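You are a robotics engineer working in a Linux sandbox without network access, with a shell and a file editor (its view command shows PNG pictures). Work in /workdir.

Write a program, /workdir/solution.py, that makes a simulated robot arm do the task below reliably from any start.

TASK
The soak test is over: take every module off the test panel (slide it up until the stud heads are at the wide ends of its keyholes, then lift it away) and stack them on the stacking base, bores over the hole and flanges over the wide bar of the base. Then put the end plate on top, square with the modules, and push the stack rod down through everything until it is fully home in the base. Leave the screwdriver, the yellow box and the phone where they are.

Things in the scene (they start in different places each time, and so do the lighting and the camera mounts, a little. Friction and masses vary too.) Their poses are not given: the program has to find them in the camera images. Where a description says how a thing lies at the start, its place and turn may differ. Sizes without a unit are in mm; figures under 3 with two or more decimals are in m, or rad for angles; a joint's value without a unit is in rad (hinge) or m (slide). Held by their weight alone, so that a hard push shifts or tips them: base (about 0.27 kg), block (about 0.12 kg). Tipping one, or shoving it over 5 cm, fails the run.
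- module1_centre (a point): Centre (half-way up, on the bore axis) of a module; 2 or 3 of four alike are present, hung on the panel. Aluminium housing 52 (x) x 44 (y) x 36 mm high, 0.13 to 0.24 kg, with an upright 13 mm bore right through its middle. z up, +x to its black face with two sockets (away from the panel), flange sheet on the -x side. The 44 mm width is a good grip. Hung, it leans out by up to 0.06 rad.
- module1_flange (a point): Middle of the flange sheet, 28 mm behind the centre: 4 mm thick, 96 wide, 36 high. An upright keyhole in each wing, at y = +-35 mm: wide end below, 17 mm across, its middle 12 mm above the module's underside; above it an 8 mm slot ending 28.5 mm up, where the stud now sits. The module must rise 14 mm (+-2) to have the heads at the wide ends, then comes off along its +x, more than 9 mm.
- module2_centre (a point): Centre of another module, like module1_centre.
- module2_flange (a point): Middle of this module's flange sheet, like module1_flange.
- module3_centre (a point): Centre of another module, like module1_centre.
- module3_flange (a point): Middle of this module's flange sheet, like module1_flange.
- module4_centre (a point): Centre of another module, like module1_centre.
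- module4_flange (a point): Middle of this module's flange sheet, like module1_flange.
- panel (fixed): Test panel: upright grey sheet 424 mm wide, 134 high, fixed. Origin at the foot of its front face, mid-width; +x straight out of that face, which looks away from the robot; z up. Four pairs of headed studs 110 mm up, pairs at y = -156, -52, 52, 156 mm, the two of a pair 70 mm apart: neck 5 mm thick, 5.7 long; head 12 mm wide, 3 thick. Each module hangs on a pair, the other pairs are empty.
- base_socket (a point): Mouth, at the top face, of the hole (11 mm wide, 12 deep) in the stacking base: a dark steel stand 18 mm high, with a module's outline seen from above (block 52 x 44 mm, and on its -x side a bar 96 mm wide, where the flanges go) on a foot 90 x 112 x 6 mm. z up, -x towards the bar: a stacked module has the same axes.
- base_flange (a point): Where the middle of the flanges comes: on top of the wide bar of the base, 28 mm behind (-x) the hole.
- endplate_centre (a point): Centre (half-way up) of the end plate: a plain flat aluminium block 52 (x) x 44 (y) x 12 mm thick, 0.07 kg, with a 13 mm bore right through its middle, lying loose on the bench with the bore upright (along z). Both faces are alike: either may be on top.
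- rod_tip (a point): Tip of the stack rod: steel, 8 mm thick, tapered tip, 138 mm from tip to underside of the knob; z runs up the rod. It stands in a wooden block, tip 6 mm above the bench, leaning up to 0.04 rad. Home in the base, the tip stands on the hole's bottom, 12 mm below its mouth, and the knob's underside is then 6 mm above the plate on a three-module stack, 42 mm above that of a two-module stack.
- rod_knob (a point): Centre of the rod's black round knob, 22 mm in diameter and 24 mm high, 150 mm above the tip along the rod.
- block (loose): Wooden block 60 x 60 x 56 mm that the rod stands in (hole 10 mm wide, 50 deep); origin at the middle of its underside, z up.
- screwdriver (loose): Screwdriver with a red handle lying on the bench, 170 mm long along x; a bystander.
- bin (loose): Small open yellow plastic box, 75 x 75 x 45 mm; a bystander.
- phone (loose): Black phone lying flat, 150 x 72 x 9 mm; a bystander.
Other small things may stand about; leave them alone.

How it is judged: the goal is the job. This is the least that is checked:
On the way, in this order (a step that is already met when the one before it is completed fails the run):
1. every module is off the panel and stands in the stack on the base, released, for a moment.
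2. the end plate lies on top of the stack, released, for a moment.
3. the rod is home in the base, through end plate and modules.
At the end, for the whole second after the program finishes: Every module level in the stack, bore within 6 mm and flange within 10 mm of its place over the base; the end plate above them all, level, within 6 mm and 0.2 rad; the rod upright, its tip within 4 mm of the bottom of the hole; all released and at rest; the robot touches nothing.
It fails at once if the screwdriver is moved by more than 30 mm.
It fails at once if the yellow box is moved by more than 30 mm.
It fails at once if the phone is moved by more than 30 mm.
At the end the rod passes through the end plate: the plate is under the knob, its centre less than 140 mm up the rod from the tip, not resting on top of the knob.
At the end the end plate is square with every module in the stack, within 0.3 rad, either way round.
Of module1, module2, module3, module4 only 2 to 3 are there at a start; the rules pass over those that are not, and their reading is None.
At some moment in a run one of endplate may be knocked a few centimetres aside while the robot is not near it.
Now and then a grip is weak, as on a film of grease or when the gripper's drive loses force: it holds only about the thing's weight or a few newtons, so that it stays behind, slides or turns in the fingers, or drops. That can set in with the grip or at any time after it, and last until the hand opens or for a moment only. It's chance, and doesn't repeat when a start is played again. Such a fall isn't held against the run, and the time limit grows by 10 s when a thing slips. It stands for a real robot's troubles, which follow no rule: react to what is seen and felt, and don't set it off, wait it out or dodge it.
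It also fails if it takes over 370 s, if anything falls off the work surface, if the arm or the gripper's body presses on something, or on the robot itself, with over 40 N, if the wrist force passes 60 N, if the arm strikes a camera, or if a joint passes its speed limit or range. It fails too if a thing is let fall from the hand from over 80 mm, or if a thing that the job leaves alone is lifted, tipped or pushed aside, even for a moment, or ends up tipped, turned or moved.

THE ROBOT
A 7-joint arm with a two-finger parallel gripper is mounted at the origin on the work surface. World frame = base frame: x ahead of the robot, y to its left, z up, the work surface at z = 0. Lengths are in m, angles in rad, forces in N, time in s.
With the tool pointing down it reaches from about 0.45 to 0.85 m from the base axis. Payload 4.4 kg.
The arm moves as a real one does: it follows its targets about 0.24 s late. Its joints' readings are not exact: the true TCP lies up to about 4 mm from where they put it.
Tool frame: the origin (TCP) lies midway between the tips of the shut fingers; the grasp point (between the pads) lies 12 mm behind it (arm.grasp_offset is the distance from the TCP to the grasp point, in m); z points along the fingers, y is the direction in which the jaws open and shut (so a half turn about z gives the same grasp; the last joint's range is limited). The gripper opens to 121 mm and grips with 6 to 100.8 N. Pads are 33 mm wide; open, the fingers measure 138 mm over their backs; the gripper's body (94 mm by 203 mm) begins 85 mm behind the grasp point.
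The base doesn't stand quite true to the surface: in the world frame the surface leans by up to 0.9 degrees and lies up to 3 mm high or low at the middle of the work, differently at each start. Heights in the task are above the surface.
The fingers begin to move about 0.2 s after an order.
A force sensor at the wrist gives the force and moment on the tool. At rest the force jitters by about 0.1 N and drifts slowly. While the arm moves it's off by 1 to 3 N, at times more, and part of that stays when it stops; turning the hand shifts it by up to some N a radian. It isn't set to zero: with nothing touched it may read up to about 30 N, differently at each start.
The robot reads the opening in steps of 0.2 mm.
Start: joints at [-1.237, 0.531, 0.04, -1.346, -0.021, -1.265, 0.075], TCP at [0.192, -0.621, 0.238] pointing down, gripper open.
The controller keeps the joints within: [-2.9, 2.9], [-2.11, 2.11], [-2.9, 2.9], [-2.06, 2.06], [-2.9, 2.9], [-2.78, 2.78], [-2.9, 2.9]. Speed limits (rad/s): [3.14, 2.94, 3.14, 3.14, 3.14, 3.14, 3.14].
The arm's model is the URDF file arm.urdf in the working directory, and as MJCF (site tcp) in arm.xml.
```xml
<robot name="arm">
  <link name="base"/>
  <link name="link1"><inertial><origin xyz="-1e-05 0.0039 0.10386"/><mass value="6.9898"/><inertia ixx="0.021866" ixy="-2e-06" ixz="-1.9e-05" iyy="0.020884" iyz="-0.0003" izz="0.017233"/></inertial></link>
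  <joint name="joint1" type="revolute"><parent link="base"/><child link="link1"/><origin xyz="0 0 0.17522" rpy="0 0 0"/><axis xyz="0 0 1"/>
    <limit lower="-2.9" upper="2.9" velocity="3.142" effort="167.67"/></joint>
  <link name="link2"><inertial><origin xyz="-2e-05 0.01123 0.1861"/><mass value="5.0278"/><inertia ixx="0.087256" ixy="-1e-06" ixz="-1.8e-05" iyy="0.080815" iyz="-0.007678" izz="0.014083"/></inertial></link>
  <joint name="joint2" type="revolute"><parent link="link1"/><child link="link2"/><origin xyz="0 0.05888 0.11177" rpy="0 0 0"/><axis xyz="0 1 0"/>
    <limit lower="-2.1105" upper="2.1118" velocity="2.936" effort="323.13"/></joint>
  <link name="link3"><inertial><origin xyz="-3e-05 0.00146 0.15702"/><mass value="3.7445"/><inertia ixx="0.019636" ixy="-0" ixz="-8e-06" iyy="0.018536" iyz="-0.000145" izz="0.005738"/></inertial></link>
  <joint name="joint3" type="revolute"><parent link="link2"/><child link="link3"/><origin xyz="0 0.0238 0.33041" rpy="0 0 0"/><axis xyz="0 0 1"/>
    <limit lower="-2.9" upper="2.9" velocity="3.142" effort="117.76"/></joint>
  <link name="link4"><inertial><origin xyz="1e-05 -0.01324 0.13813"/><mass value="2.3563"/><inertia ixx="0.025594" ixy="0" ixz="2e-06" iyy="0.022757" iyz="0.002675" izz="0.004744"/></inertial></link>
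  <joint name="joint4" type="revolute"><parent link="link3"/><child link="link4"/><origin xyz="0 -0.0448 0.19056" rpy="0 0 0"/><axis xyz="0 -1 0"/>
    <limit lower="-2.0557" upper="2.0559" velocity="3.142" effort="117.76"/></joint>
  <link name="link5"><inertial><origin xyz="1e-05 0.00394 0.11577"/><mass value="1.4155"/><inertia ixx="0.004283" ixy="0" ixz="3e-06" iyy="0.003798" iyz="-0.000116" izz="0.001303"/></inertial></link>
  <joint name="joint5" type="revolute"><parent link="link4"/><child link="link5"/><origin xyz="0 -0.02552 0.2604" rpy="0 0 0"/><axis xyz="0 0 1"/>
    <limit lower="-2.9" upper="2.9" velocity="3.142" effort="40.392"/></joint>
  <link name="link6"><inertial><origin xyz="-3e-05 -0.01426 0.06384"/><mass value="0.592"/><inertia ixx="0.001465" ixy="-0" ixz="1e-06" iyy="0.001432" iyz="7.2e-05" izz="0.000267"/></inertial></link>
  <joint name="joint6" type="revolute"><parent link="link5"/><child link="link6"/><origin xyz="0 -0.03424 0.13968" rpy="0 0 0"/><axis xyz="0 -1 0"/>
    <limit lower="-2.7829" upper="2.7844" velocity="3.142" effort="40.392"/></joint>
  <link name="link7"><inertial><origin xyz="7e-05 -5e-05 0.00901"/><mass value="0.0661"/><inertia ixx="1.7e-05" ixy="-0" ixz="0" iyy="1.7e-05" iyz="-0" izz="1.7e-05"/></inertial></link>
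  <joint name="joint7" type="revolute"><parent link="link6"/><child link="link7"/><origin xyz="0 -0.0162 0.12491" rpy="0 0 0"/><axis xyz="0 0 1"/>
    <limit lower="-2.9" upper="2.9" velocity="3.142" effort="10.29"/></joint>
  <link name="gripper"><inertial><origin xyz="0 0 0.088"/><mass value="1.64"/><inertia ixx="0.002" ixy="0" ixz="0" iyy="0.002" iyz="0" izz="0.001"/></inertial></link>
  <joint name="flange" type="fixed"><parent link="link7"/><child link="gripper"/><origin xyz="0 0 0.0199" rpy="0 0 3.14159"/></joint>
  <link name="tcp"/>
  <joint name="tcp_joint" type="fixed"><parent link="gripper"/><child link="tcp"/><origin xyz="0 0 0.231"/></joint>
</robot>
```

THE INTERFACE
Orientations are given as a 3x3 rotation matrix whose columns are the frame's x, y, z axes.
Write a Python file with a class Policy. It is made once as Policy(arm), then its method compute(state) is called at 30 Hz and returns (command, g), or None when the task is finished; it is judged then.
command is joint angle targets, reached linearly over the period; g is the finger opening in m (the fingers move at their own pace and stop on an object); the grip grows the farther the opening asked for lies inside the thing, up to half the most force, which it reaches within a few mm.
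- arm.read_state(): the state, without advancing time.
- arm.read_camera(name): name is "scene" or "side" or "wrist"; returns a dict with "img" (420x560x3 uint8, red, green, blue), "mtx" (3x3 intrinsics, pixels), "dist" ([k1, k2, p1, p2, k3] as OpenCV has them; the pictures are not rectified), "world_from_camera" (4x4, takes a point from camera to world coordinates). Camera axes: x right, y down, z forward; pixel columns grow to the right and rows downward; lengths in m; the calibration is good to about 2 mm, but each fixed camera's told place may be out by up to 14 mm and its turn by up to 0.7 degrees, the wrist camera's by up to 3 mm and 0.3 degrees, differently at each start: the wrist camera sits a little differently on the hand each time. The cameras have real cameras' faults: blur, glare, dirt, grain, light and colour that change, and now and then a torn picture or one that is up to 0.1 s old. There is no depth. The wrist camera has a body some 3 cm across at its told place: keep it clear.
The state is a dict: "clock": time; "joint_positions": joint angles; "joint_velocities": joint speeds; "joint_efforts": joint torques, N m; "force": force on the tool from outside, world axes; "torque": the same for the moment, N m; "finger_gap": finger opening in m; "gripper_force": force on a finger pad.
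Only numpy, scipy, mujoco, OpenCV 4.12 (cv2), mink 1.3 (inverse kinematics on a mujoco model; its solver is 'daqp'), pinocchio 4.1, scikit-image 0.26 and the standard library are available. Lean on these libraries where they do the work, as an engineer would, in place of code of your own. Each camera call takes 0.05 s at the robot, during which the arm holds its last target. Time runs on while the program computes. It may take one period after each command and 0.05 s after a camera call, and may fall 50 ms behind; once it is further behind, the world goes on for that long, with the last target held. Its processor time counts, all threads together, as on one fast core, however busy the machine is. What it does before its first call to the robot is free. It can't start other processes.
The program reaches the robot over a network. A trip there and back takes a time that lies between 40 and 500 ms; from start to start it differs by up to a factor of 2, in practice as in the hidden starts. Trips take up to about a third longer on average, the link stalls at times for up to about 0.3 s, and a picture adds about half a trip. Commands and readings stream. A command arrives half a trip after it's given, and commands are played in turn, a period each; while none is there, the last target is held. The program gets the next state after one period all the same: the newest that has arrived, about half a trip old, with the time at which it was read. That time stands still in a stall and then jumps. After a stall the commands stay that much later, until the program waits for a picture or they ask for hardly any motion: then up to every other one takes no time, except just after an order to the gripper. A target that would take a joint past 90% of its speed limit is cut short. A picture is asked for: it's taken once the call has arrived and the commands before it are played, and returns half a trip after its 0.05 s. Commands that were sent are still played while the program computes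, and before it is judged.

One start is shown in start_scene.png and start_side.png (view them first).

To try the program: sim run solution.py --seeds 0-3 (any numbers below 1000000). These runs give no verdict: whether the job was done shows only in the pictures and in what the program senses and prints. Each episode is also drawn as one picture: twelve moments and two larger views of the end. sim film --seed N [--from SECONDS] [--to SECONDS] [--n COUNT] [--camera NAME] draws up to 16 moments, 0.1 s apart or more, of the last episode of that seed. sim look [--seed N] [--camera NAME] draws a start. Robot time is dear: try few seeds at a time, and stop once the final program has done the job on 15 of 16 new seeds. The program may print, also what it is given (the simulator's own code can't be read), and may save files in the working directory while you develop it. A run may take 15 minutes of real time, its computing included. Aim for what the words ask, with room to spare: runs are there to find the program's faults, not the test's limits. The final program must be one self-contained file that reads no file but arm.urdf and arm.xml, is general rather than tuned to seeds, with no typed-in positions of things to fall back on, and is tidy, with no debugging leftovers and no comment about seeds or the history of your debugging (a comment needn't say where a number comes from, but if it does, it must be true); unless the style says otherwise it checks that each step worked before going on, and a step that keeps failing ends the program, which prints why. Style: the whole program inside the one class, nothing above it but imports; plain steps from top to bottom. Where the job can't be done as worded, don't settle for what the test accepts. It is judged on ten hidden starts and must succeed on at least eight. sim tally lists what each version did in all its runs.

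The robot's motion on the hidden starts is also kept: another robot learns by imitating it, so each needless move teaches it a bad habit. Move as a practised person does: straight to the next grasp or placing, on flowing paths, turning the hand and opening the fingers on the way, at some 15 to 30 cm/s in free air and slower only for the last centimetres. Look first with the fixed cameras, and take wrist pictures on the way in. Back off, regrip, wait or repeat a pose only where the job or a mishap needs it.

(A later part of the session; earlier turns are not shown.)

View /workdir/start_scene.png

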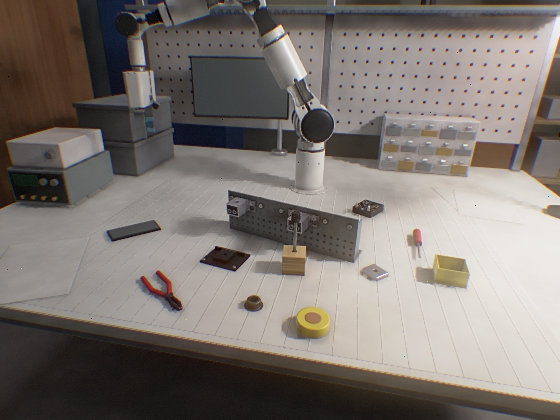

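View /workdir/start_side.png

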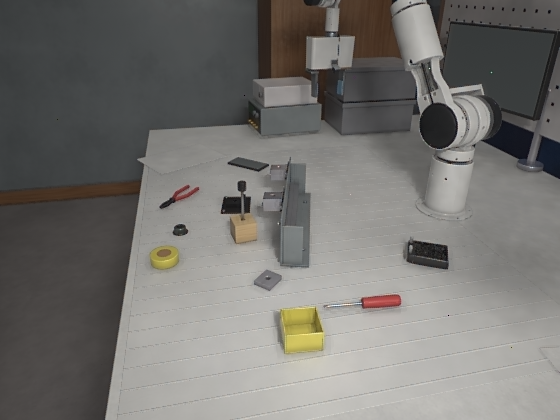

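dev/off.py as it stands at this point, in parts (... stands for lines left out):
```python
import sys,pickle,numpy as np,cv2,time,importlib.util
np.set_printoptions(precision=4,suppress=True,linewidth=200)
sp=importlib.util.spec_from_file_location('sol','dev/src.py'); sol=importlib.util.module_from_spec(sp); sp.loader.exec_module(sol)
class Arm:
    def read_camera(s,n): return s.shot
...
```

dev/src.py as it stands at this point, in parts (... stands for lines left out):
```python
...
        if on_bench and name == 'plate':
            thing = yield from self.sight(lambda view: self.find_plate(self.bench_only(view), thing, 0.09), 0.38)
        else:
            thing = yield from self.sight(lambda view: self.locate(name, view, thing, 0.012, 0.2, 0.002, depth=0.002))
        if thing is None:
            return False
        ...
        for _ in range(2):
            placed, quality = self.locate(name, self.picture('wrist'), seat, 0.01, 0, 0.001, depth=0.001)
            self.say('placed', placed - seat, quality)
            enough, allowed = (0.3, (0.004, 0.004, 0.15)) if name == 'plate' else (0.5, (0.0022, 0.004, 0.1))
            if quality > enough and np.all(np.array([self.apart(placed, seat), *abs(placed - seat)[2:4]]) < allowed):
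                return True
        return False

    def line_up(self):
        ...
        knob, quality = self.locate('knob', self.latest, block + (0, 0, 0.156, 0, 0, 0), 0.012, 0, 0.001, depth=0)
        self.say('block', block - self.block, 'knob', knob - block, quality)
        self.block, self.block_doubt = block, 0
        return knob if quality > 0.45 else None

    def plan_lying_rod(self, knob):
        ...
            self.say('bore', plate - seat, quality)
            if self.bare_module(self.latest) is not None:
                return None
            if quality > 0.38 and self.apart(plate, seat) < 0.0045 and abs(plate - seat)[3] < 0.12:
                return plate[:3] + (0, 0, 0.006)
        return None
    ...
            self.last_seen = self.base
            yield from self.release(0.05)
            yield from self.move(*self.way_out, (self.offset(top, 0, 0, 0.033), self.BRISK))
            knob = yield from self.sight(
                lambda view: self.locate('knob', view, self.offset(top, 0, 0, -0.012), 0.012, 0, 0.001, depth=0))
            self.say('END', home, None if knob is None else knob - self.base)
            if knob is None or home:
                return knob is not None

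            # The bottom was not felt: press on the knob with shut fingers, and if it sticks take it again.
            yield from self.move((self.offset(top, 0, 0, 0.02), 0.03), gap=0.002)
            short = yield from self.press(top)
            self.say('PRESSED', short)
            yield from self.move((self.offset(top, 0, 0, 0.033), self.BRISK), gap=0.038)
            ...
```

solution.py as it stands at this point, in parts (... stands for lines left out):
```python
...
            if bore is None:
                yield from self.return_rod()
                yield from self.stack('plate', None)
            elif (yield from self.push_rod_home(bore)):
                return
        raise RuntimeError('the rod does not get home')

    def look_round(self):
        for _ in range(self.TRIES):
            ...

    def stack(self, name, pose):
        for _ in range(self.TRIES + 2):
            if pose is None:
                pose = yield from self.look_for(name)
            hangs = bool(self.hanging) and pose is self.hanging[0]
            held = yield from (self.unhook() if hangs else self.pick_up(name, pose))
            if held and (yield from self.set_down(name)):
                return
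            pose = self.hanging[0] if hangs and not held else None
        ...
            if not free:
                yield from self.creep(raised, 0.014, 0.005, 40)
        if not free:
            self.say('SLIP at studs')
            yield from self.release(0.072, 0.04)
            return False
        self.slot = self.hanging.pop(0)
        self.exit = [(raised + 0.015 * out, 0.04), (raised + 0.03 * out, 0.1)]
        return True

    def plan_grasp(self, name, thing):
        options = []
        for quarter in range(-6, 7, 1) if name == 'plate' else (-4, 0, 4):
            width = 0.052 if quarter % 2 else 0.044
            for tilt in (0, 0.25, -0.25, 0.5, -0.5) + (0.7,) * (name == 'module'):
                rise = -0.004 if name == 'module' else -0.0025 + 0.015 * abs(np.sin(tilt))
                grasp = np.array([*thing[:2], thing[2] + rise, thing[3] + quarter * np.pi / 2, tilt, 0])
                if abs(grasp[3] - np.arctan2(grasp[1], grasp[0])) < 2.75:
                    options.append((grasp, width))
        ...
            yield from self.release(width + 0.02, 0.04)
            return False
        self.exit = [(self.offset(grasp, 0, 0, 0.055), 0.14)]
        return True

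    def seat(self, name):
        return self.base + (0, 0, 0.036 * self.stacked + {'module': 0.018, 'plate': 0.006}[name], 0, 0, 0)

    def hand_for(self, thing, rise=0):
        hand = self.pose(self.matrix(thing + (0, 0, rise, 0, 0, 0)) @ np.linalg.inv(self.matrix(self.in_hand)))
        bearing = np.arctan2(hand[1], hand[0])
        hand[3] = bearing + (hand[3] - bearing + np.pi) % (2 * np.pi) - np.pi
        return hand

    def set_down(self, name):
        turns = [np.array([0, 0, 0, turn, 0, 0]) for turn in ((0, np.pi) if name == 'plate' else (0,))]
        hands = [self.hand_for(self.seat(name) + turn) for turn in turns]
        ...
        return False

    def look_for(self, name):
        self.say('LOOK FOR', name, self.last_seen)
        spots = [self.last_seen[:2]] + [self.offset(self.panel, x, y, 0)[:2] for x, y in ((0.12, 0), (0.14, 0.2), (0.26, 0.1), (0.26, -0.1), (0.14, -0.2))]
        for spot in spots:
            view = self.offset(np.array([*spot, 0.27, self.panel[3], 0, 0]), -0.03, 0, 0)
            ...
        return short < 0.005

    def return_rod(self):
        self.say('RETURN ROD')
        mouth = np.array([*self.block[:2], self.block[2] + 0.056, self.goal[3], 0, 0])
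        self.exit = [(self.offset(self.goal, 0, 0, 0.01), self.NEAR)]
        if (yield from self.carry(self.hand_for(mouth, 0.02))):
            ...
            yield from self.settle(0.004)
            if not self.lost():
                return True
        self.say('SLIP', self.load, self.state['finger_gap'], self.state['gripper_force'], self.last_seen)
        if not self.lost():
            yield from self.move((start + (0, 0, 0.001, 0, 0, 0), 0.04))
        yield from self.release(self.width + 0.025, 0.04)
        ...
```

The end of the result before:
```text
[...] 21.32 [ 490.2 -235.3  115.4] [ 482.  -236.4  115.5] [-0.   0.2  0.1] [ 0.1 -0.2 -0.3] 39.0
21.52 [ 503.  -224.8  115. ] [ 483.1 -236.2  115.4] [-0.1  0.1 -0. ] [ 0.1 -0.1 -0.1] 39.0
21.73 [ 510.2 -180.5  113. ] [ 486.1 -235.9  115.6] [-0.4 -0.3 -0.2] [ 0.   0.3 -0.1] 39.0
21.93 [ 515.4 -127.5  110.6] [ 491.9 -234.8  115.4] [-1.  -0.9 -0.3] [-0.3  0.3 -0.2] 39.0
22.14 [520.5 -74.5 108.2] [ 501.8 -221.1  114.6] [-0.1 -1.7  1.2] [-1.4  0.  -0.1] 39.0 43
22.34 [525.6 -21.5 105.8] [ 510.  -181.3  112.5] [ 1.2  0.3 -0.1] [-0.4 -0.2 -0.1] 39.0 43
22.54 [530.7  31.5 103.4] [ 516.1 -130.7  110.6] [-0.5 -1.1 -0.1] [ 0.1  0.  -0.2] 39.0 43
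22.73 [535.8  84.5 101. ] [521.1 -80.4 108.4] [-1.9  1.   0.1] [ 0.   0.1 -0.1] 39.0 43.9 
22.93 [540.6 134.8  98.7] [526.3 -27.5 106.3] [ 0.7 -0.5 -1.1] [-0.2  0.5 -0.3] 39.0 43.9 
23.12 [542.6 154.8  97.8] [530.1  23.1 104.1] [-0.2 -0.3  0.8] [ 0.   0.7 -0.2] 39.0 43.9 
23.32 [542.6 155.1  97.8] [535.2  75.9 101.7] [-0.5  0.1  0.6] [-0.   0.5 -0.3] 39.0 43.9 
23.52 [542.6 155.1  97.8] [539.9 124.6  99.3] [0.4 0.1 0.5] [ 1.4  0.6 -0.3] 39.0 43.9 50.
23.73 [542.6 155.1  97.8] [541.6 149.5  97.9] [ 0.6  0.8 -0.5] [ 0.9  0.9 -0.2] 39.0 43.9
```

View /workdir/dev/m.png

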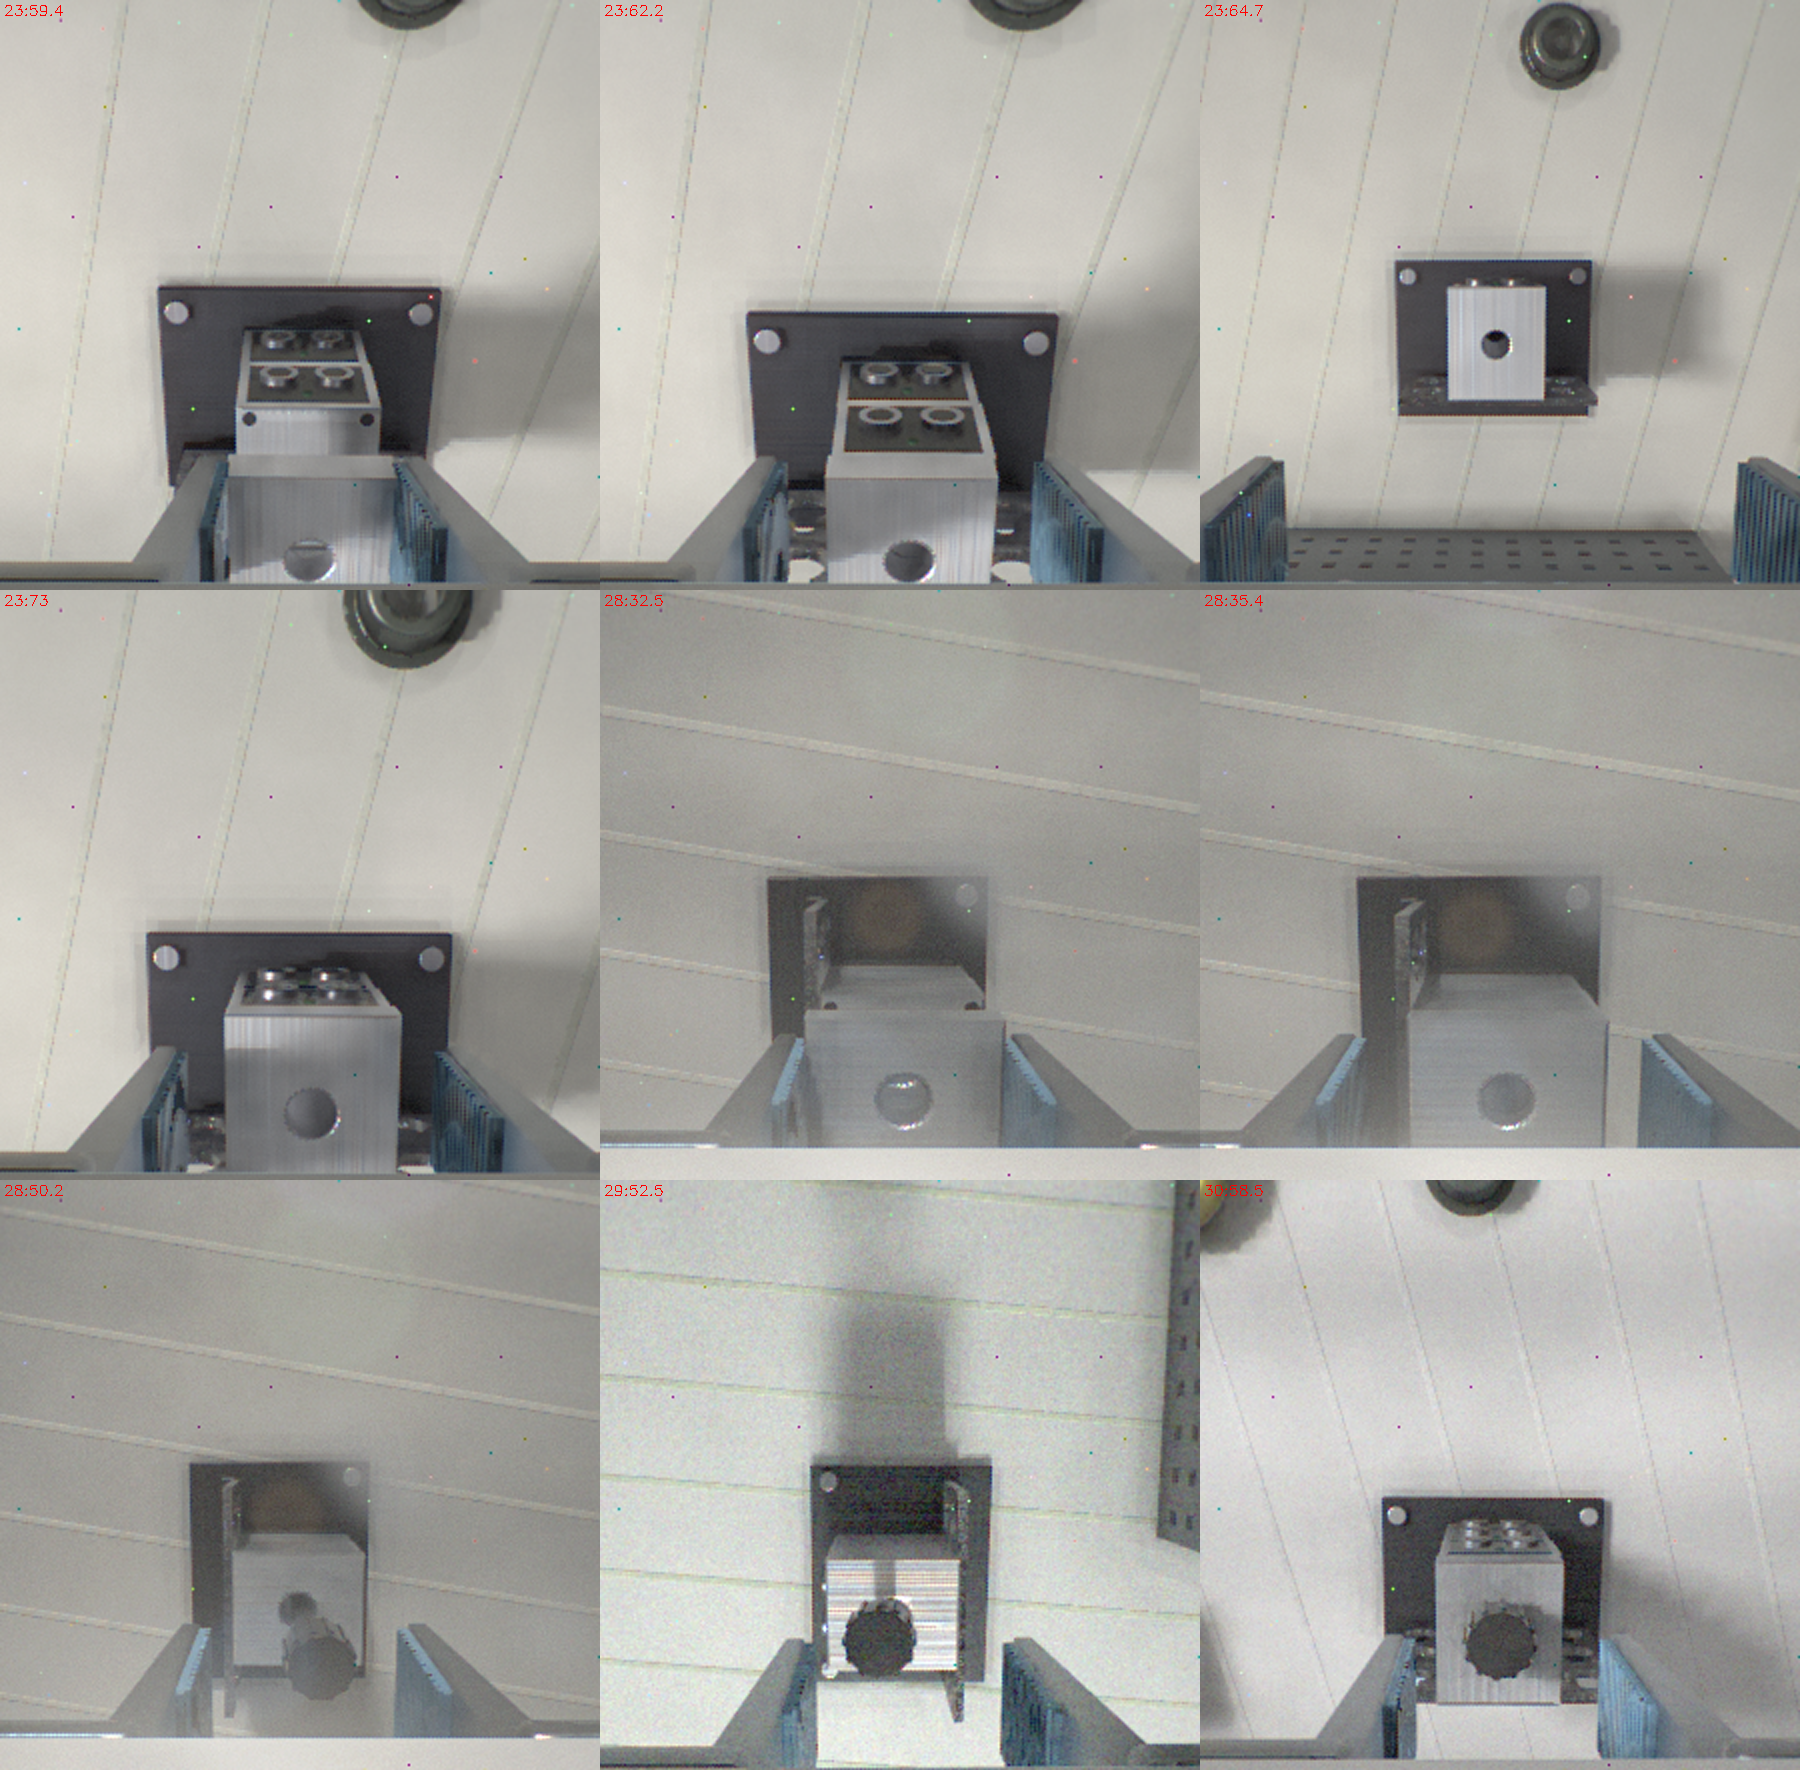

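```bash
cd /workdir && python - <<'E'
s=open('dev/src.py').read()
def rep(a,b):
    global s
    assert s.count(a)==1,(s.count(a),a); s=s.replace(a,b)
rep("""            knob = yield from self.sight(
                lambda view: self.locate('knob', view, self.offset(top, 0, 0, -0.012), 0.012, 0, 0.001, depth=0))
            self.say('END', home, None if knob is None else knob - self.base)
            if knob is None or home:
                return knob is not None

            # The bottom was not felt: press on the knob with shut fingers, and if it sticks take it again.
            yield from self.move((self.offset(top, 0, 0, 0.02), 0.03), gap=0.002)
""","""            if home:
                return True

            # The bottom was not felt: press on the knob with shut fingers, and if it sticks take it again.
            knob = self.offset(top, 0, 0, -0.012)
            if (yield from self.sight(lambda view: self.locate('knob', view, knob, 0.012, 0, 0.001, depth=0), 0.3)) is None:
                return False
            yield from self.move((self.offset(top, 0, 0, 0.02), 0.03), gap=0.002)
""")
rep("return knob if quality > 0.45 else None","return knob if quality > 0.34 else None")
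rep("""            if pose is None:
                pose = yield from self.look_for(name)
""","""            if pose is None:
                pose = yield from self.look_for(name)
                if self.seated(name, pose):
                    return
""")
rep("""            enough, allowed = (0.3, (0.004, 0.004, 0.15)) if name == 'plate' else (0.5, (0.0022, 0.004, 0.1))
            if quality > enough and np.all(np.array([self.apart(placed, seat), *abs(placed - seat)[2:4]]) < allowed):
                return True
""","""            if quality > (0.3 if name == 'plate' else 0.45) and self.seated(name, placed):
                return True
""")
rep('''    def set_down(self''','''    def seated(self, name, pose):
        """Whether a module or the plate lies square in its place, near enough for the rod to pass."""
        seat = self.seat(name)
        return (self.apart(pose, seat) < (0.004 if name == 'plate' else 0.0022) and abs(pose[2] - seat[2]) < 0.004
                and abs(np.sin(pose[3] - seat[3])) < 0.12)

    def set_down(self''')
rep("if quality > 0.38 and self.apart(plate, seat) < 0.0045 and abs(plate - seat)[3] < 0.12:","if quality > 0.38 and self.seated('plate', plate):")
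rep("""            thing = yield from self.sight(lambda view: self.locate(name, view, thing, 0.012, 0.2, 0.002, depth=0.002))""",
"""            thing = yield from self.sight(lambda view: self.locate(name, view, thing, 0.012, 0.2, 0.002, depth=0.001))""")
rep("""            elif (yield from self.push_rod_home(bore)):
                return
""","""            elif (yield from self.push_rod_home(bore)):
                print(f'Done: the rod is home through the end plate and {self.stacked} modules.')
                return
""")
rep("        self.say('SLIP at studs')\n","        print('The module has slipped or caught on its studs: gripping it again.')\n")
rep("        self.say('RETURN ROD')\n","        print('The end plate is out of place: putting the rod back first.')\n")
rep("        self.say('LOOK FOR', name, self.last_seen)\n","        print(f'Looking for the {name}.')\n")
rep("        self.say('SLIP', self.load, self.state['finger_gap'], self.state['gripper_force'], self.last_seen)\n","        print(f'The {self.load} has slipped in the fingers.')\n")
open('dev/src.py','w').write(s)
E
cat > dev/strip.py <<'E'
import re
L=[l for l in open('/workdir/dev/src.py') if 'self.say(' not in l]
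open('/workdir/solution.py','w').write(''.join(L))
for i,l in enumerate(L,1):
    if len(l)>121: print(i,len(l),l.strip()[:70])
E
python dev/strip.py; python -m pyflakes solution.py 2>&1 | head; sed -n 1,560p solution.py
```

```text
197 129 for quarter, skew, tilt, along in product(range(-8, 9, 1 if plate else
198 125 (0, 0.25, -0.25, 0.5, -0.5), (0, 0.012, -0.012) if plate else (0, 0.00
388 122 if abs(self.unwind(knob) - knob[3]) < 1 and self.clearance([knob], 0.0
457 125 if (yield from self.sight(lambda view: self.locate('knob', view, knob,
575 123 found = self.search(name, picture, (*middle, self.bench(middle) + 0.02
589 123 dark, light = (self.sample(picture, 'rod', self.pixels(picture, pose, 
598 123 for rough, _ in self.search('plate', picture, best[0][:3], span, np.ar
608 126 picture = self.hide(self.bench_only(picture), self.matrix(self.base), 
616 128 quality += self.contrast(name, picture, pose, 0.0018) - top.std() - ma
623 133 pose, quality = self.locate('screws', picture, self.seat('module') - (
from itertools import product

import cv2
import mink
import mujoco
import numpy as np
from scipy.spatial.transform import Rotation


class Policy:
    """Stacks the modules and the end plate on the base and pushes the rod home through them.

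    The job is a generator that yields one command per period. A pose is (x, y, z, yaw, pitch, roll).
    The hand's pose is that of the TCP with z pointing up the fingers: pitch 0 is straight down,
    and the wrist camera is on its +x side.
    """

    RATE = 30                               # commands per second
    FAST, BRISK, NEAR = 0.27, 0.16, 0.08    # m/s: in free air, leaving a thing, closing in on one
    TURN = 1.3                              # rad/s
    LEAN = 0.053                            # of a module on its studs
    SLOTS = (-0.156, -0.052, 0.052, 0.156)
    HALF_HEIGHT = {'module': 0.018, 'plate': 0.006}
    TRIES = 6

    def __init__(self, arm):
        self.arm = arm
        self.model = mujoco.MjModel.from_xml_path('arm.xml')
        self.measured = mink.Configuration(self.model)
        self.commanded = mink.Configuration(self.model)
        self.tcp_task = mink.FrameTask('tcp', 'site', 1.0, 1.0)
        self.elbow_task = mink.PostureTask(self.model, [0, 0, 0.05, 0, 0, 0, 0])
        self.elbow_task.set_target(np.zeros(7))
        self.limits = [mink.ConfigurationLimit(self.model)]
        self.flip = np.diag([1.0, -1.0, -1.0, 1.0])
        self.marks = self.build_marks()

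        self.state, self.forces = None, []
        self.goal, self.gap = None, None        # the last command, as hand pose and opening
        self.way_out = []                       # legs with which the next travel has to begin
        self.mount, self.mount_error = None, np.zeros(3)
        self.panel = self.base = self.block = self.plate = None
        self.block_doubt = 0.012                # by how much its place may be out, until seen from close
        self.bench_points = []
        self.hanging, self.stacked, self.emptied_slot = [], 0, None
        self.load = self.width = self.in_hand = None
        self.last_seen = None                   # where to look first for a thing that goes missing
        self.blocked_grasps = []
        self.latest = None                      # the last wrist picture
        self.steps = self.job()

    def compute(self, state):
        self.state = state
        self.forces = self.forces[-3:] + [state['force']]
        try:
            return next(self.steps, None)
        except RuntimeError as reason:
            print('Stopped:', reason)
            return None

    # ------------------------------------------------------------------ the job

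    def job(self):
        self.commanded.update(self.state['joint_positions'])
        self.goal, self.gap = self.hand(), self.state['finger_gap']
        scene = self.look_round()
        self.calibrate_wrist_camera()
        yield from self.survey_panel(scene)
        while self.hanging:
            yield from self.stack('module', self.hanging[0])
            self.stacked += 1
        yield from self.stack('plate', self.plate)
        for _ in range(self.TRIES):
            if not (yield from self.fetch_rod()):
                continue
            bore = self.find_bore()
            if bore is None:
                yield from self.replace_plate()
            elif (yield from self.push_rod_home(bore)):
                print(f'Done: the rod is home through the end plate and {self.stacked} modules.')
                return
        raise RuntimeError('the rod does not get home')

    def look_round(self):
        """Finds the panel, the base and the block roughly, anywhere within the arm's reach."""
        for _ in range(self.TRIES):
            scene = self.picture('scene')
            panel, a = self.search('panel', scene, (0.55, 0, 0), 0.25, np.arange(-1, 1.01, 0.05), 0.008)[0]
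            self.panel = self.fit('panel', scene, panel, (0.02, 0.02, 0.001, 0.1, 0, 0), (5, 3, 2, 2))[0]
            self.base, b = self.search('base', scene, (0.63, 0, 0.018), (0.22, 0.42),
                                       np.arange(-0.9, 0.91, 0.15), 0.005)[0]
            self.block, c = self.search('block side', scene, (0.63, 0, 0), (0.22, 0.42), [0], 0.006)[0]
            if a > 0.5 and b > 0.4 and c > 0.25:
                return scene
        raise RuntimeError('the scene camera does not show the panel, the base and the block')

    def calibrate_wrist_camera(self):
        """Corrects the camera's told place on the hand by where it sees the open fingers."""
        half = 1000 * self.state['finger_gap'] / 2
        self.marks['fingers'] = self.pack([
            mark for side in (1, -1) for mark in
            self.edge((-13, side * half, 1.5), (13, side * half, 1.5), (0, -side, 0), 1, 3)
            + self.edge((16.5, side * (half + 3), 1.5), (16.5, side * (half + 7), 1.5), (1, 0, 0), 1, 1)])
        for _ in range(self.TRIES):
            shot = self.arm.read_camera('wrist')
            self.mount = np.linalg.inv(self.matrix(self.hand())) @ shot['world_from_camera']
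            view = self.from_hand(self.develop(shot, True))
            rough = self.search('fingers', view, (0, 0, 0), 0.007, [0], 0.001)[0][0]
            fingers, quality = self.fit('fingers', view, rough, (0.002, 0.002, 0.004, 0.003, 0, 0), (4, 3, 2, 2))
            if quality > 0.6:
                self.mount_error = fingers[:3]
                return
        raise RuntimeError('the wrist camera does not show the fingers')

    def survey_panel(self, scene):
        """Looks down on the panel on the way in: which studs carry a module, and what lies round it."""
        yield from self.move((self.offset(self.panel, 0.005, 0, 0.31), self.FAST), gap=0.072)
        yield from self.settle(0.012)
        slots = [self.offset(self.panel, 0.031, y, 0.101) + (0, 0, 0, 0, self.LEAN, 0) for y in self.SLOTS]
        for attempt in range(self.TRIES):
            picture = self.hide_fingers(self.picture('wrist'))
            fits = [self.locate('module', picture, slot, (0.06, 0.04), 0.1, 0.002, 2) for slot in slots]
            seen = [(slot, pose) for slot, (pose, quality) in zip(slots, fits) if quality > 0.46]
            doubtful = any(0.4 < quality < 0.5 for _, quality in fits)
            if len(seen) in (2, 3) and (attempt > 1 or not doubtful):
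                break
        else:
            raise RuntimeError('the wrist camera does not show two or three modules on the panel')

        # The modules show by how much the scene camera is out.
        shift = np.mean([pose - slot for slot, pose in seen], 0)
        self.panel += shift
        for place in (self.base[:2], self.block[:2], scene['camera'][:2, 3]):
            place += shift[:2]
        base, quality = self.locate('base', picture, self.base, 0.04, 0.7, 0.003, 2)
        if quality > 0.5:
            self.base[[0, 1, 3]] = base[[0, 1, 3]]
        self.base[2] += shift[2]
        block, quality = self.locate('block', picture, self.block, 0.04, np.pi / 4, 0.003, 2, 0.0005)
        if quality > 0.3:
            self.block = block
        self.hanging = sorted((pose for _, pose in seen), key=lambda pose: self.apart(pose, self.base))

        self.plate = self.find_on_bench('plate', picture)
        if self.plate is None:
            found = self.search('plate', scene, (0.63, 0, 0.006), (0.22, 0.42), np.arange(0, 3.1, 0.26), 0.003, 50)
            scores = [score - self.unevenness(scene, pose) for pose, score in found]
            if max(scores) > 0.33:
                self.plate = found[np.argmax(scores)][0]

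    # ------------------------------------------------------------------ modules and end plate

    def stack(self, name, pose):
        """Brings a module or the plate from the given pose (None: unknown) onto the stack."""
        for _ in range(self.TRIES):
            if pose is None:
                pose = yield from self.look_for(name)
                if self.seated(name, pose):
                    return
            hangs = bool(self.hanging) and pose is self.hanging[0]
            left = len(self.hanging)
            held = yield from (self.unhook() if hangs else self.pick_up(name, pose))
            if held and (yield from self.set_down(name)):
                return
            pose = self.hanging[0] if hangs and len(self.hanging) == left else None
        raise RuntimeError(f'the {name} does not get onto the stack')

    def unhook(self):
        """Grips the first hanging module, slides it up and draws it off the stud heads."""
        yield from self.travel(self.offset(self.hanging[0], -0.006, 0, 0.04), gap=0.072)
        module = yield from self.sight(lambda view: self.locate('module', view, self.hanging[0], 0.014, 0.05, 0.0015))
        if module is None:
            self.last_seen = self.emptied_slot = self.hanging.pop(0)
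            return False
        self.hanging[0] = module
        self.bench_points.append(module[:3] - (0, 0, 0.101))
        grasp = self.offset(module, -0.002, 0, -0.004)
        raised = grasp + (0, 0, 0.014, 0, 0, 0)
        out = np.array([np.cos(grasp[3]), np.sin(grasp[3]), 0, 0, 0, 0])
        yield from self.move((self.offset(grasp, 0, 0, 0.005), self.NEAR), (grasp, 0.03), gap=0.056)
        if (yield from self.grip('module', module, [0.044])):
            if not (yield from self.move((raised - (0, 0, 0.002, 0, 0, 0), 0.04), (raised, 0.012), stop=self.weak)):
                if not (yield from self.creep(raised + 0.008 * out, 0.014, 0.005, 10, self.weak)):
                    self.emptied_slot = self.hanging.pop(0)
                    self.way_out = [(raised + 0.015 * out, 0.04), (raised + 0.03 * out, 0.1)]
                    return True
                yield from self.move((raised, 0.02))
        print('The module has slipped or caught on its studs: gripping it again.')
        yield from self.release(0.072)
        return False

    def plan_grasp(self, name, thing):
        """Chooses the side, tilt and place of the grip that keep the hand clear with the least turning.
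        In a tight spot the jaws may come askew and turn the plate as they shut.
        Gives the hand's pose, the fingers' opening, the thing's pose once gripped and the room to spare."""
        plate, options = name == 'plate', []
        for quarter, skew, tilt, along in product(range(-8, 9, 1 if plate else 4), (0, 0.2, -0.2, 0.4, -0.4) if plate else (0,),
                                                  (0, 0.25, -0.25, 0.5, -0.5), (0, 0.012, -0.012) if plate else (0, 0.008)):
            yaw = thing[3] + quarter * np.pi / 2 + skew
            if abs(yaw - np.arctan2(thing[1], thing[0])) < 2.75:
                tips = 0.0035 + 0.015 * abs(np.sin(tilt)) if plate else 0.014
                grasp = np.array([thing[0] + along * np.cos(yaw), thing[1] + along * np.sin(yaw),
                                  thing[2] + tips - self.HALF_HEIGHT[name], yaw, tilt, 0])
                effort = abs(yaw - self.goal[3]) + 4 * abs(tilt) + 5 * abs(skew) + 70 * abs(along)
                effort += 8 * sum(np.linalg.norm(grasp[3:] - other[3:]) < 0.15 for other in self.blocked_grasps)
                opening = (0.07 if quarter % 2 else 0.062) + 0.025 * abs(skew)
                options.append((effort, grasp, opening, thing + (0, 0, 0, skew, 0, 0)))
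        best = (np.inf,)
        for effort, grasp, opening, gripped in sorted(options, key=lambda option: option[0])[:300]:
            if effort < best[0]:
                path = [grasp, self.offset(grasp, 0, 0, 0.025)]
                room, core = (self.clearance(path, opening, thick).min() for thick in (0.047, 0.032))
                cost = effort + 300 * max(0.006 - room, 0) + 1000 * max(0.006 - core, 0)
                best = min(best, (cost, grasp, opening, gripped, room), key=lambda option: option[0])
        return best[1:]

    def pick_up(self, name, thing):
        """Grips a module or the plate that lies loose, looking at it on the way in."""
        self.last_seen = thing
        on_bench = thing[2] < self.seat(name)[2] - 0.009
        if on_bench and name == 'plate':
            thing[2] = self.bench(thing) + 0.006
        grasp, opening, _, _ = self.plan_grasp(name, thing)
        hover = self.offset(np.array([*thing[:3], grasp[3], 0, 0]), -0.025, 0, 0.075)
        while self.clearance([hover], opening + 0.022)[0] < 0.015:
            hover[2] += 0.01
        yield from self.travel(hover, gap=opening + 0.022)
        if on_bench and name == 'plate':
            thing = yield from self.sight(lambda view: self.find_plate(self.bench_only(view), thing, 0.09), 0.38)
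        else:
            thing = yield from self.sight(lambda view: self.locate(name, view, thing, 0.012, 0.2, 0.002, depth=0.001))
        if thing is None:
            return False
        self.last_seen = thing
        grasp, opening, gripped, room = self.plan_grasp(name, thing)
        if not (yield from self.reach_down(grasp, opening, room)):
            self.blocked_grasps.append(grasp)
            return False
        widths = [0.044, 0.052] if name == 'plate' else [0.044]
        if not (yield from self.grip(name, gripped, widths)):
            if self.lost() or not self.weak():
                self.blocked_grasps.append(grasp)
            yield from self.release(opening)
            return False
        if (self.width > 0.048) != (abs(np.sin(self.in_hand[3])) > 0.7):    # the picture had its sides mixed up
            self.in_hand = self.pose(self.matrix(self.in_hand) @ self.matrix((0, 0, 0, np.pi / 2, 0, 0)))
        self.way_out = [(self.offset(grasp, 0, 0, 0.055 if on_bench else 0.015), 0.14)]
        return True

    def reach_down(self, grasp, opening, room):
        """Brings the open fingers to a grasp, feeling its way where there is little room. False if blocked."""
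        above = self.offset(grasp, 0, 0, 0.038)
        if room > 0.003:
            descent = [(self.offset(grasp, 0, 0, 0.006), 0.06), (grasp, 0.025)]
            blocked = yield from self.travel(above, descent, opening, self.pressed(10))
        else:
            yield from self.travel(above, gap=opening)
            yield from self.settle(0.003)
            blocked = yield from self.creep(grasp, 0.012, 0.0055, 6)
        if blocked:
< truncated lines 271-308 >
...d):
                return True
        return False

    def line_up(self):
        """Measures the base and the load's place in the hand. False if the load has slid in the fingers."""
        for _ in range(self.TRIES):
            picture = self.picture('wrist')
            load = picture['hand'] @ self.matrix(self.in_hand)
            view = self.hide(self.hide_fingers(picture), load, (-0.03, -0.024, -0.018), (0.03, 0.024, 0.018))
            base, quality = self.locate('base', view, self.base, 0.04, 0.2 if self.stacked else 0.7, 0.002, 2)
            if self.stacked or quality > 0.42:
                break
        else:
            raise RuntimeError('the wrist camera does not show the base')
        if not self.stacked:
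            self.base = base
        elif quality > 0.5 and self.apart(base, self.base) > 0.004:
            self.base[[0, 1, 3]] = base[[0, 1, 3]]

        view = self.from_hand(picture)
        held, quality = self.fit(self.load, view, self.in_hand, (0.001, 0.0003, 0.0007, 0, 0, 0))
        if quality > (0.55 if self.load == 'module' else 0.3) and np.linalg.norm((held - self.in_hand)[:3]) < 0.002:
            self.in_hand = held
            return True
        slides, span = ((0, 0.005, 0.01, 0.015), 0.012) if self.load == 'module' else ((0,), 0.006)
        fits = [self.locate(self.load, view, self.in_hand - (0, 0, slide, 0, 0, 0), (span, 0.001), 0, 0.001)
                for slide in slides]
        held, quality = max(fits, key=lambda fit: fit[1])
        if quality > 0.45:
            self.in_hand[[0, 2]] = held[[0, 2]]
        return self.load == 'plate' and quality <= 0.45 and not self.weak()

    # ------------------------------------------------------------------ the rod

    def fetch_rod(self):
        """Takes the rod out of the block, or off the bench if it fell, and brings it over the stack."""
        yaw, knob = self.goal[3], None
        if self.block_doubt or self.apart(self.last_seen, self.block) < 0.04:
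            yield from self.travel(self.offset(np.array([*self.block[:2], 0.2, yaw, 0, 0]), -0.04, 0, 0), gap=0.06)
            knob = yield from self.find_knob_in_block()
        if knob is None:
            knob = yield from self.look_for('rod')
            grasp, tip, yaw = self.plan_lying_rod(knob)
            if not (yield from self.reach_down(grasp, 0.042, self.clearance([grasp], 0.042)[0] - 0.005)):
                return False
            way_out = [(grasp + (0, 0, 0.06, 0, 0, 0), 0.1), (grasp + (0, 0, 0.19, 0, 0, 0), self.FAST)]
        else:
            # The rod leans about the middle of the block's hole; the hand takes the same lean.
            axis = Rotation.from_euler('z', -yaw).apply(knob[:3] - self.block[:3] - (0, 0, 0.031))
            knob = np.array([*knob[:3], yaw, axis[0] / axis[2], -axis[1] / axis[2]])
            grasp, tip = self.offset(knob, 0, 0, -0.011), self.offset(knob, 0, 0, -0.15)
            yield from self.move((self.offset(grasp, 0, 0, 0.035), self.BRISK),
                                 (self.offset(grasp, 0, 0, 0.005), self.NEAR), (grasp, 0.03), gap=0.038)
            way_out = [(self.offset(grasp, 0, 0, 0.03), 0.1), (self.offset(grasp, 0, 0, 0.085), self.BRISK)]
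        if not (yield from self.grip('rod', tip, [0.021])):
            yield from self.release(0.05)
            return False
        self.way_out = way_out
        above = self.offset(np.array([*self.seat('plate')[:3], yaw, 0, 0]), -0.012, 0, 0.03)
        return (yield from self.carry(self.hand_for(above), True))

    def find_knob_in_block(self):
        self.block[2] = self.bench(self.block)
        block = yield from self.sight(
            lambda view: self.locate('block', view, self.block, 0.045, np.pi / 4, 0.002, 2, 0.0005), 0.3)
        if block is None:
            raise RuntimeError('the wrist camera does not show the block')
        knob, quality = self.locate('knob', self.latest, block + (0, 0, 0.156, 0, 0, 0), 0.012, 0, 0.001, depth=0)
        self.block, self.block_doubt = block, 0
        return knob if quality > 0.34 else None

    def plan_lying_rod(self, knob):
        """A slanting grip on the knob, so that the hand can stand the rod up by slanting the other way."""
        slope = 0.055
        tip = self.offset(np.array([*knob[:4], slope - np.pi / 2, 0]), 0, 0, -0.15)
        self.width, options = 0.021, []
        for slant in (0.75, 0.55, 0.95, 0.35, 0.2):
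            grasp = self.offset(knob, 0.0155 * np.cos(slant), 0, 0.0155 * np.sin(slant) - 0.008)
            grasp[3:5] = self.unwind(grasp), -slant
            path = [self.offset(grasp, 0, 0, z) for z in (0.1, 0.04, 0)]
            room = self.clearance(path, 0.042, 0.04).min()
            if room > -0.002 and self.reachable(path):
                options.append((min(room, 0.01), slant, grasp))
        if not options:
            raise RuntimeError('the rod lies where the hand cannot take it')
        _, slant, grasp = max(options, key=lambda option: option[0])
        for turn in sorted(np.arange(-5.4, 5.5, 0.3), key=abs):
            knob = np.array([*self.base[:2], self.base[2] + 0.14, grasp[3] + turn, np.pi / 2 - slope - slant, 0])
            path = [grasp + (0, 0, 0.19, 0, 0, 0), knob + (0, 0, 0.17, 0, 0, 0), knob]
            if abs(self.unwind(knob) - knob[3]) < 1 and self.clearance([knob], 0.05)[0] > 0.003 and self.reachable(path):
                return grasp, tip, knob[3]
        raise RuntimeError('the hand cannot stand the rod up over the stack')

    def find_bore(self):
        """The mouth of the plate's bore, or None if the plate no longer lies square on the stack."""
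        seat = self.seat('plate')
        for _ in range(2):
            picture = self.picture('wrist')
            rod = picture['hand'] @ self.matrix(self.in_hand)
            self.latest = self.hide(self.hide_fingers(picture), rod, (-0.005, -0.005, -0.002), (0.005, 0.005, 0.14))
            plate, quality = self.locate('plate', self.latest, seat, 0.012, 0.1, 0.001, depth=0.001)
            if self.bare_module(self.latest) is not None:
                return None
            if quality > 0.38 and self.seated('plate', plate):
                return plate[:3] + (0, 0, 0.006)
        return None

    def replace_plate(self):
        """Stands the rod back in the block and puts the plate back where it was knocked from."""
        print('The end plate is out of place: putting the rod back first.')
        plate = self.find_anywhere('plate', self.latest)
        mouth = self.block[:3] + (0, 0, 0.056)
        self.way_out = [(self.goal + (0, 0, 0.005, 0, 0, 0), self.NEAR)]
        if (yield from self.carry(self.hand_for(self.upright(mouth), 0.02), False)):
            if not (yield from self.enter_hole(mouth)):
                raise RuntimeError('the rod does not go back into the block')
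            yield from self.move((self.hand_for(self.upright(mouth), -0.046), self.NEAR), stop=self.pressed(10))
            yield from self.settle(0.004)
            yield from self.release(0.05)
            self.last_seen = self.block
        rod, self.last_seen = self.last_seen, self.base
        yield from self.stack('plate', plate)
        self.last_seen = rod

    def upright(self, place):
        """The held rod's pose with its tip at a place, upright, without turning the hand."""
        return np.array([*place[:3], self.goal[3], 0, 0])

    def enter_hole(self, mouth):
        """Feels the tip into a hole. If it lands beside it the rod has swung in the fingers, along the pads."""
        gripped = self.in_hand
        for swing in (0, 0.035, -0.035, 0.07, -0.07, 0.105, -0.105):
            knob = self.offset(gripped, 0, 0, 0.15) + (0, 0, 0, 0, swing, 0)
            self.in_hand = self.offset(knob, 0, 0, -0.15)
            hole = self.upright(mouth)
            yield from self.move((self.hand_for(hole, 0.012), self.NEAR), (self.hand_for(hole, 0.003), 0.035))
            if not (yield from self.creep(self.hand_for(hole, -0.01), 0.012, 0.0055, 6, self.lost)):
                return True
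            if self.lost():
                return False
            yield from self.move((self.goal + (0, 0, 0.008, 0, 0, 0), self.NEAR))
        return False

    def push_rod_home(self, bore):
        """Threads the rod and lets go of it. False if it has fallen out of the fingers beside the stack."""
        if not (yield from self.enter_hole(bore)) and not self.lost():
            raise RuntimeError('the rod does not go into the end plate')
        top = np.array([*self.base[:2], self.base[2] + 0.15, self.goal[3], 0, 0])
        for _ in range(3):
            home = not self.lost() and (yield from self.drive_rod())
            self.last_seen = self.base
            yield from self.release(0.05)
            yield from self.move(*self.way_out, (self.offset(top, 0, 0, 0.033), self.BRISK))
            if home:
                return True

            # The bottom was not felt: press on the knob with shut fingers, and if it sticks take it again.
            knob = self.offset(top, 0, 0, -0.012)
            if (yield from self.sight(lambda view: self.locate('knob', view, knob, 0.012, 0, 0.001, depth=0), 0.3)) is None:
                return False
            yield from self.move((self.offset(top, 0, 0, 0.02), 0.03), gap=0.002)
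            short = yield from self.press(top)
            yield from self.move((self.offset(top, 0, 0, 0.033), self.BRISK), gap=0.038)
            yield from self.settle(0.005)
            if abs(short) < 0.004:
                return True
            yield from self.move((self.offset(top, 0, 0, short - 0.02), 0.05))
            yield from self.grip('rod', self.offset(top, 0, 0, short - 0.162), [0.021])
        raise RuntimeError('the rod sticks short of home')

    def drive_rod(self):
        """Lowers the rod through the stack, trying round about if it catches. True if the bottom is felt."""
        home = self.hand_for(self.upright(self.base[:3] - (0, 0, 0.012)))
        slanted = abs(self.in_hand[4]) > 0.3        # then the fingers would meet the plate first
        yield from self.move((home + (0, 0, 0.03, 0, 0, 0), self.NEAR),
                             (home + (0, 0, 0.017 if slanted else 0.014, 0, 0, 0), 0.04), stop=self.pressed(10))
        if slanted:
            yield from self.settle(0.002)
            return False
        for x, y in ((0, 0), (-0.002, 0), (0.002, 0), (0, 0.002), (0, -0.002)):
            aim = home + (x, y, 0, 0, 0, 0)
            if x or y:
                yield from self.move((self.goal + (0, 0, 0.005, 0, 0, 0), 0.03), (aim + (0, 0, 0.014, 0, 0, 0), 0.03))
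                yield from self.settle(0.001)
            short = yield from self.press(aim)
            if self.weak() or short < 0.004:
                return not self.weak() and short > -0.004
        return False

    def press(self, home):
        """Pushes down to a pose, firmly enough to get the rod's shoulder past the rim of the base's hole.
        Gives how far short of the pose the hand stops."""
        def short():
            return (self.hand() - home)[2]

        def stop():
            sliding = self.load and self.weak() and short() < 0.006
            return sliding or (pressed() and not 0.003 < short() < 0.009)

        pressed = self.pressed(6)
        felt = yield from self.creep(home - (0, 0, 0.01, 0, 0, 0), 0.011, 0.0055, 28, stop)
        return short() if felt else -0.01

    # ------------------------------------------------------------------ things that have gone astray

    def look_for(self, name):
        """Looks down from above, first round where the thing was last, then over the bench before the panel."""
        print(f'Looking for the {name}.')
        last = np.array([*(self.base if self.last_seen is None else self.last_seen)[:3], self.panel[3], 0, 0])
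        spots = [self.offset(last, x, y, 0) for x, y in ((0, 0), (-0.08, 0), (0, 0.13), (0.08, 0), (0, -0.13))]
        spots += [self.base] + [self.offset(self.panel, x, y, 0) for x, y in
                                ((0.26, -0.2), (0.08, -0.22), (0.08, 0.22), (0.26, 0.2))]
        standing = []
        for spot in spots:
            view = self.offset(np.array([*spot[:2], 0.27, self.panel[3], 0, 0]), -0.03, 0, 0)
            view[:2] *= np.clip(np.linalg.norm(view[:2]), 0.42, 0.78) / np.linalg.norm(view[:2])
            yield from self.travel(view, gap=0.12)
            yield from self.settle(0.005)
            picture = self.hide_fingers(self.picture('wrist'))
            pose = self.find_anywhere(name, picture)
            if pose is not None:
                return pose
            top = self.find_standing_plate(picture) if name == 'plate' else None
            if top is not None:
                if any(self.apart(top, earlier) < 0.012 for earlier in standing):
                    return (yield from self.topple(top))
                standing.append(top)
        raise RuntimeError(f'the {name} is nowhere to be seen lying as it can be gripped')

    def topple(self, top):
        """Tips over the plate that stands on edge, to the side with more room. Gives where it should now lie."""
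        options = []
        for side in (1, -1):
            lying = self.offset(top, -side * 0.035, 0, self.bench(top) + 0.006 - top[2])
            for quarter in range(-5, 6):
                touch = 0.015 if quarter % 2 else 0.0225
                push = np.array([self.offset(top, side * (touch + x), 0, -0.014) for x in (0.012, -0.022)])
                push[:, 3] += quarter * np.pi / 2
                room = 5 * min(self.clearance(push, 0).min(), 0.012) + min(self.clearance([lying], 0.05)[0], 0.02)
                options.append((self.turning(push[0]) - 100 * room, push, lying))
        _, (start, end), lying = min(options, key=lambda option: option[0])
        yield from self.travel(self.offset(start, 0, 0, 0.04), [(start, 0.06), (end, 0.04)], 0.002, self.pressed(10))
        self.way_out = [(self.offset(self.goal, 0, 0, 0.04), self.BRISK)]
        return lying

    def find_anywhere(self, name, picture):
        if name == 'module' and self.emptied_slot is not None:
            pose, quality = self.locate(name, picture, self.emptied_slot, 0.015, 0.1, 0.002)
            if quality > 0.48:
                self.hanging.insert(0, pose)
                return pose
        if name != 'rod' and self.apart(picture['hand'][:3, 3], self.base) < 0.09:
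            below = self.bare_module(picture) if name == 'plate' else None
            yaws = self.base[3] + np.arange(-np.pi / 2, np.pi / 2, 0.1)
            fits = [self.fit(name, picture, rough, (0.003, 0.003, 0.001, 0.1, 0, 0))
                    for rough, _ in self.search(name, picture, self.seat(name), 0.045, yaws, 0.002, 4)]
            for pose, quality in sorted(fits, key=lambda fit: -fit[1]):
                if quality > 0.5 and (below is None or self.apart(pose, below) > 0.009):
                    return pose
        return self.find_on_bench(name, picture)

    def bench_only(self, picture):
```

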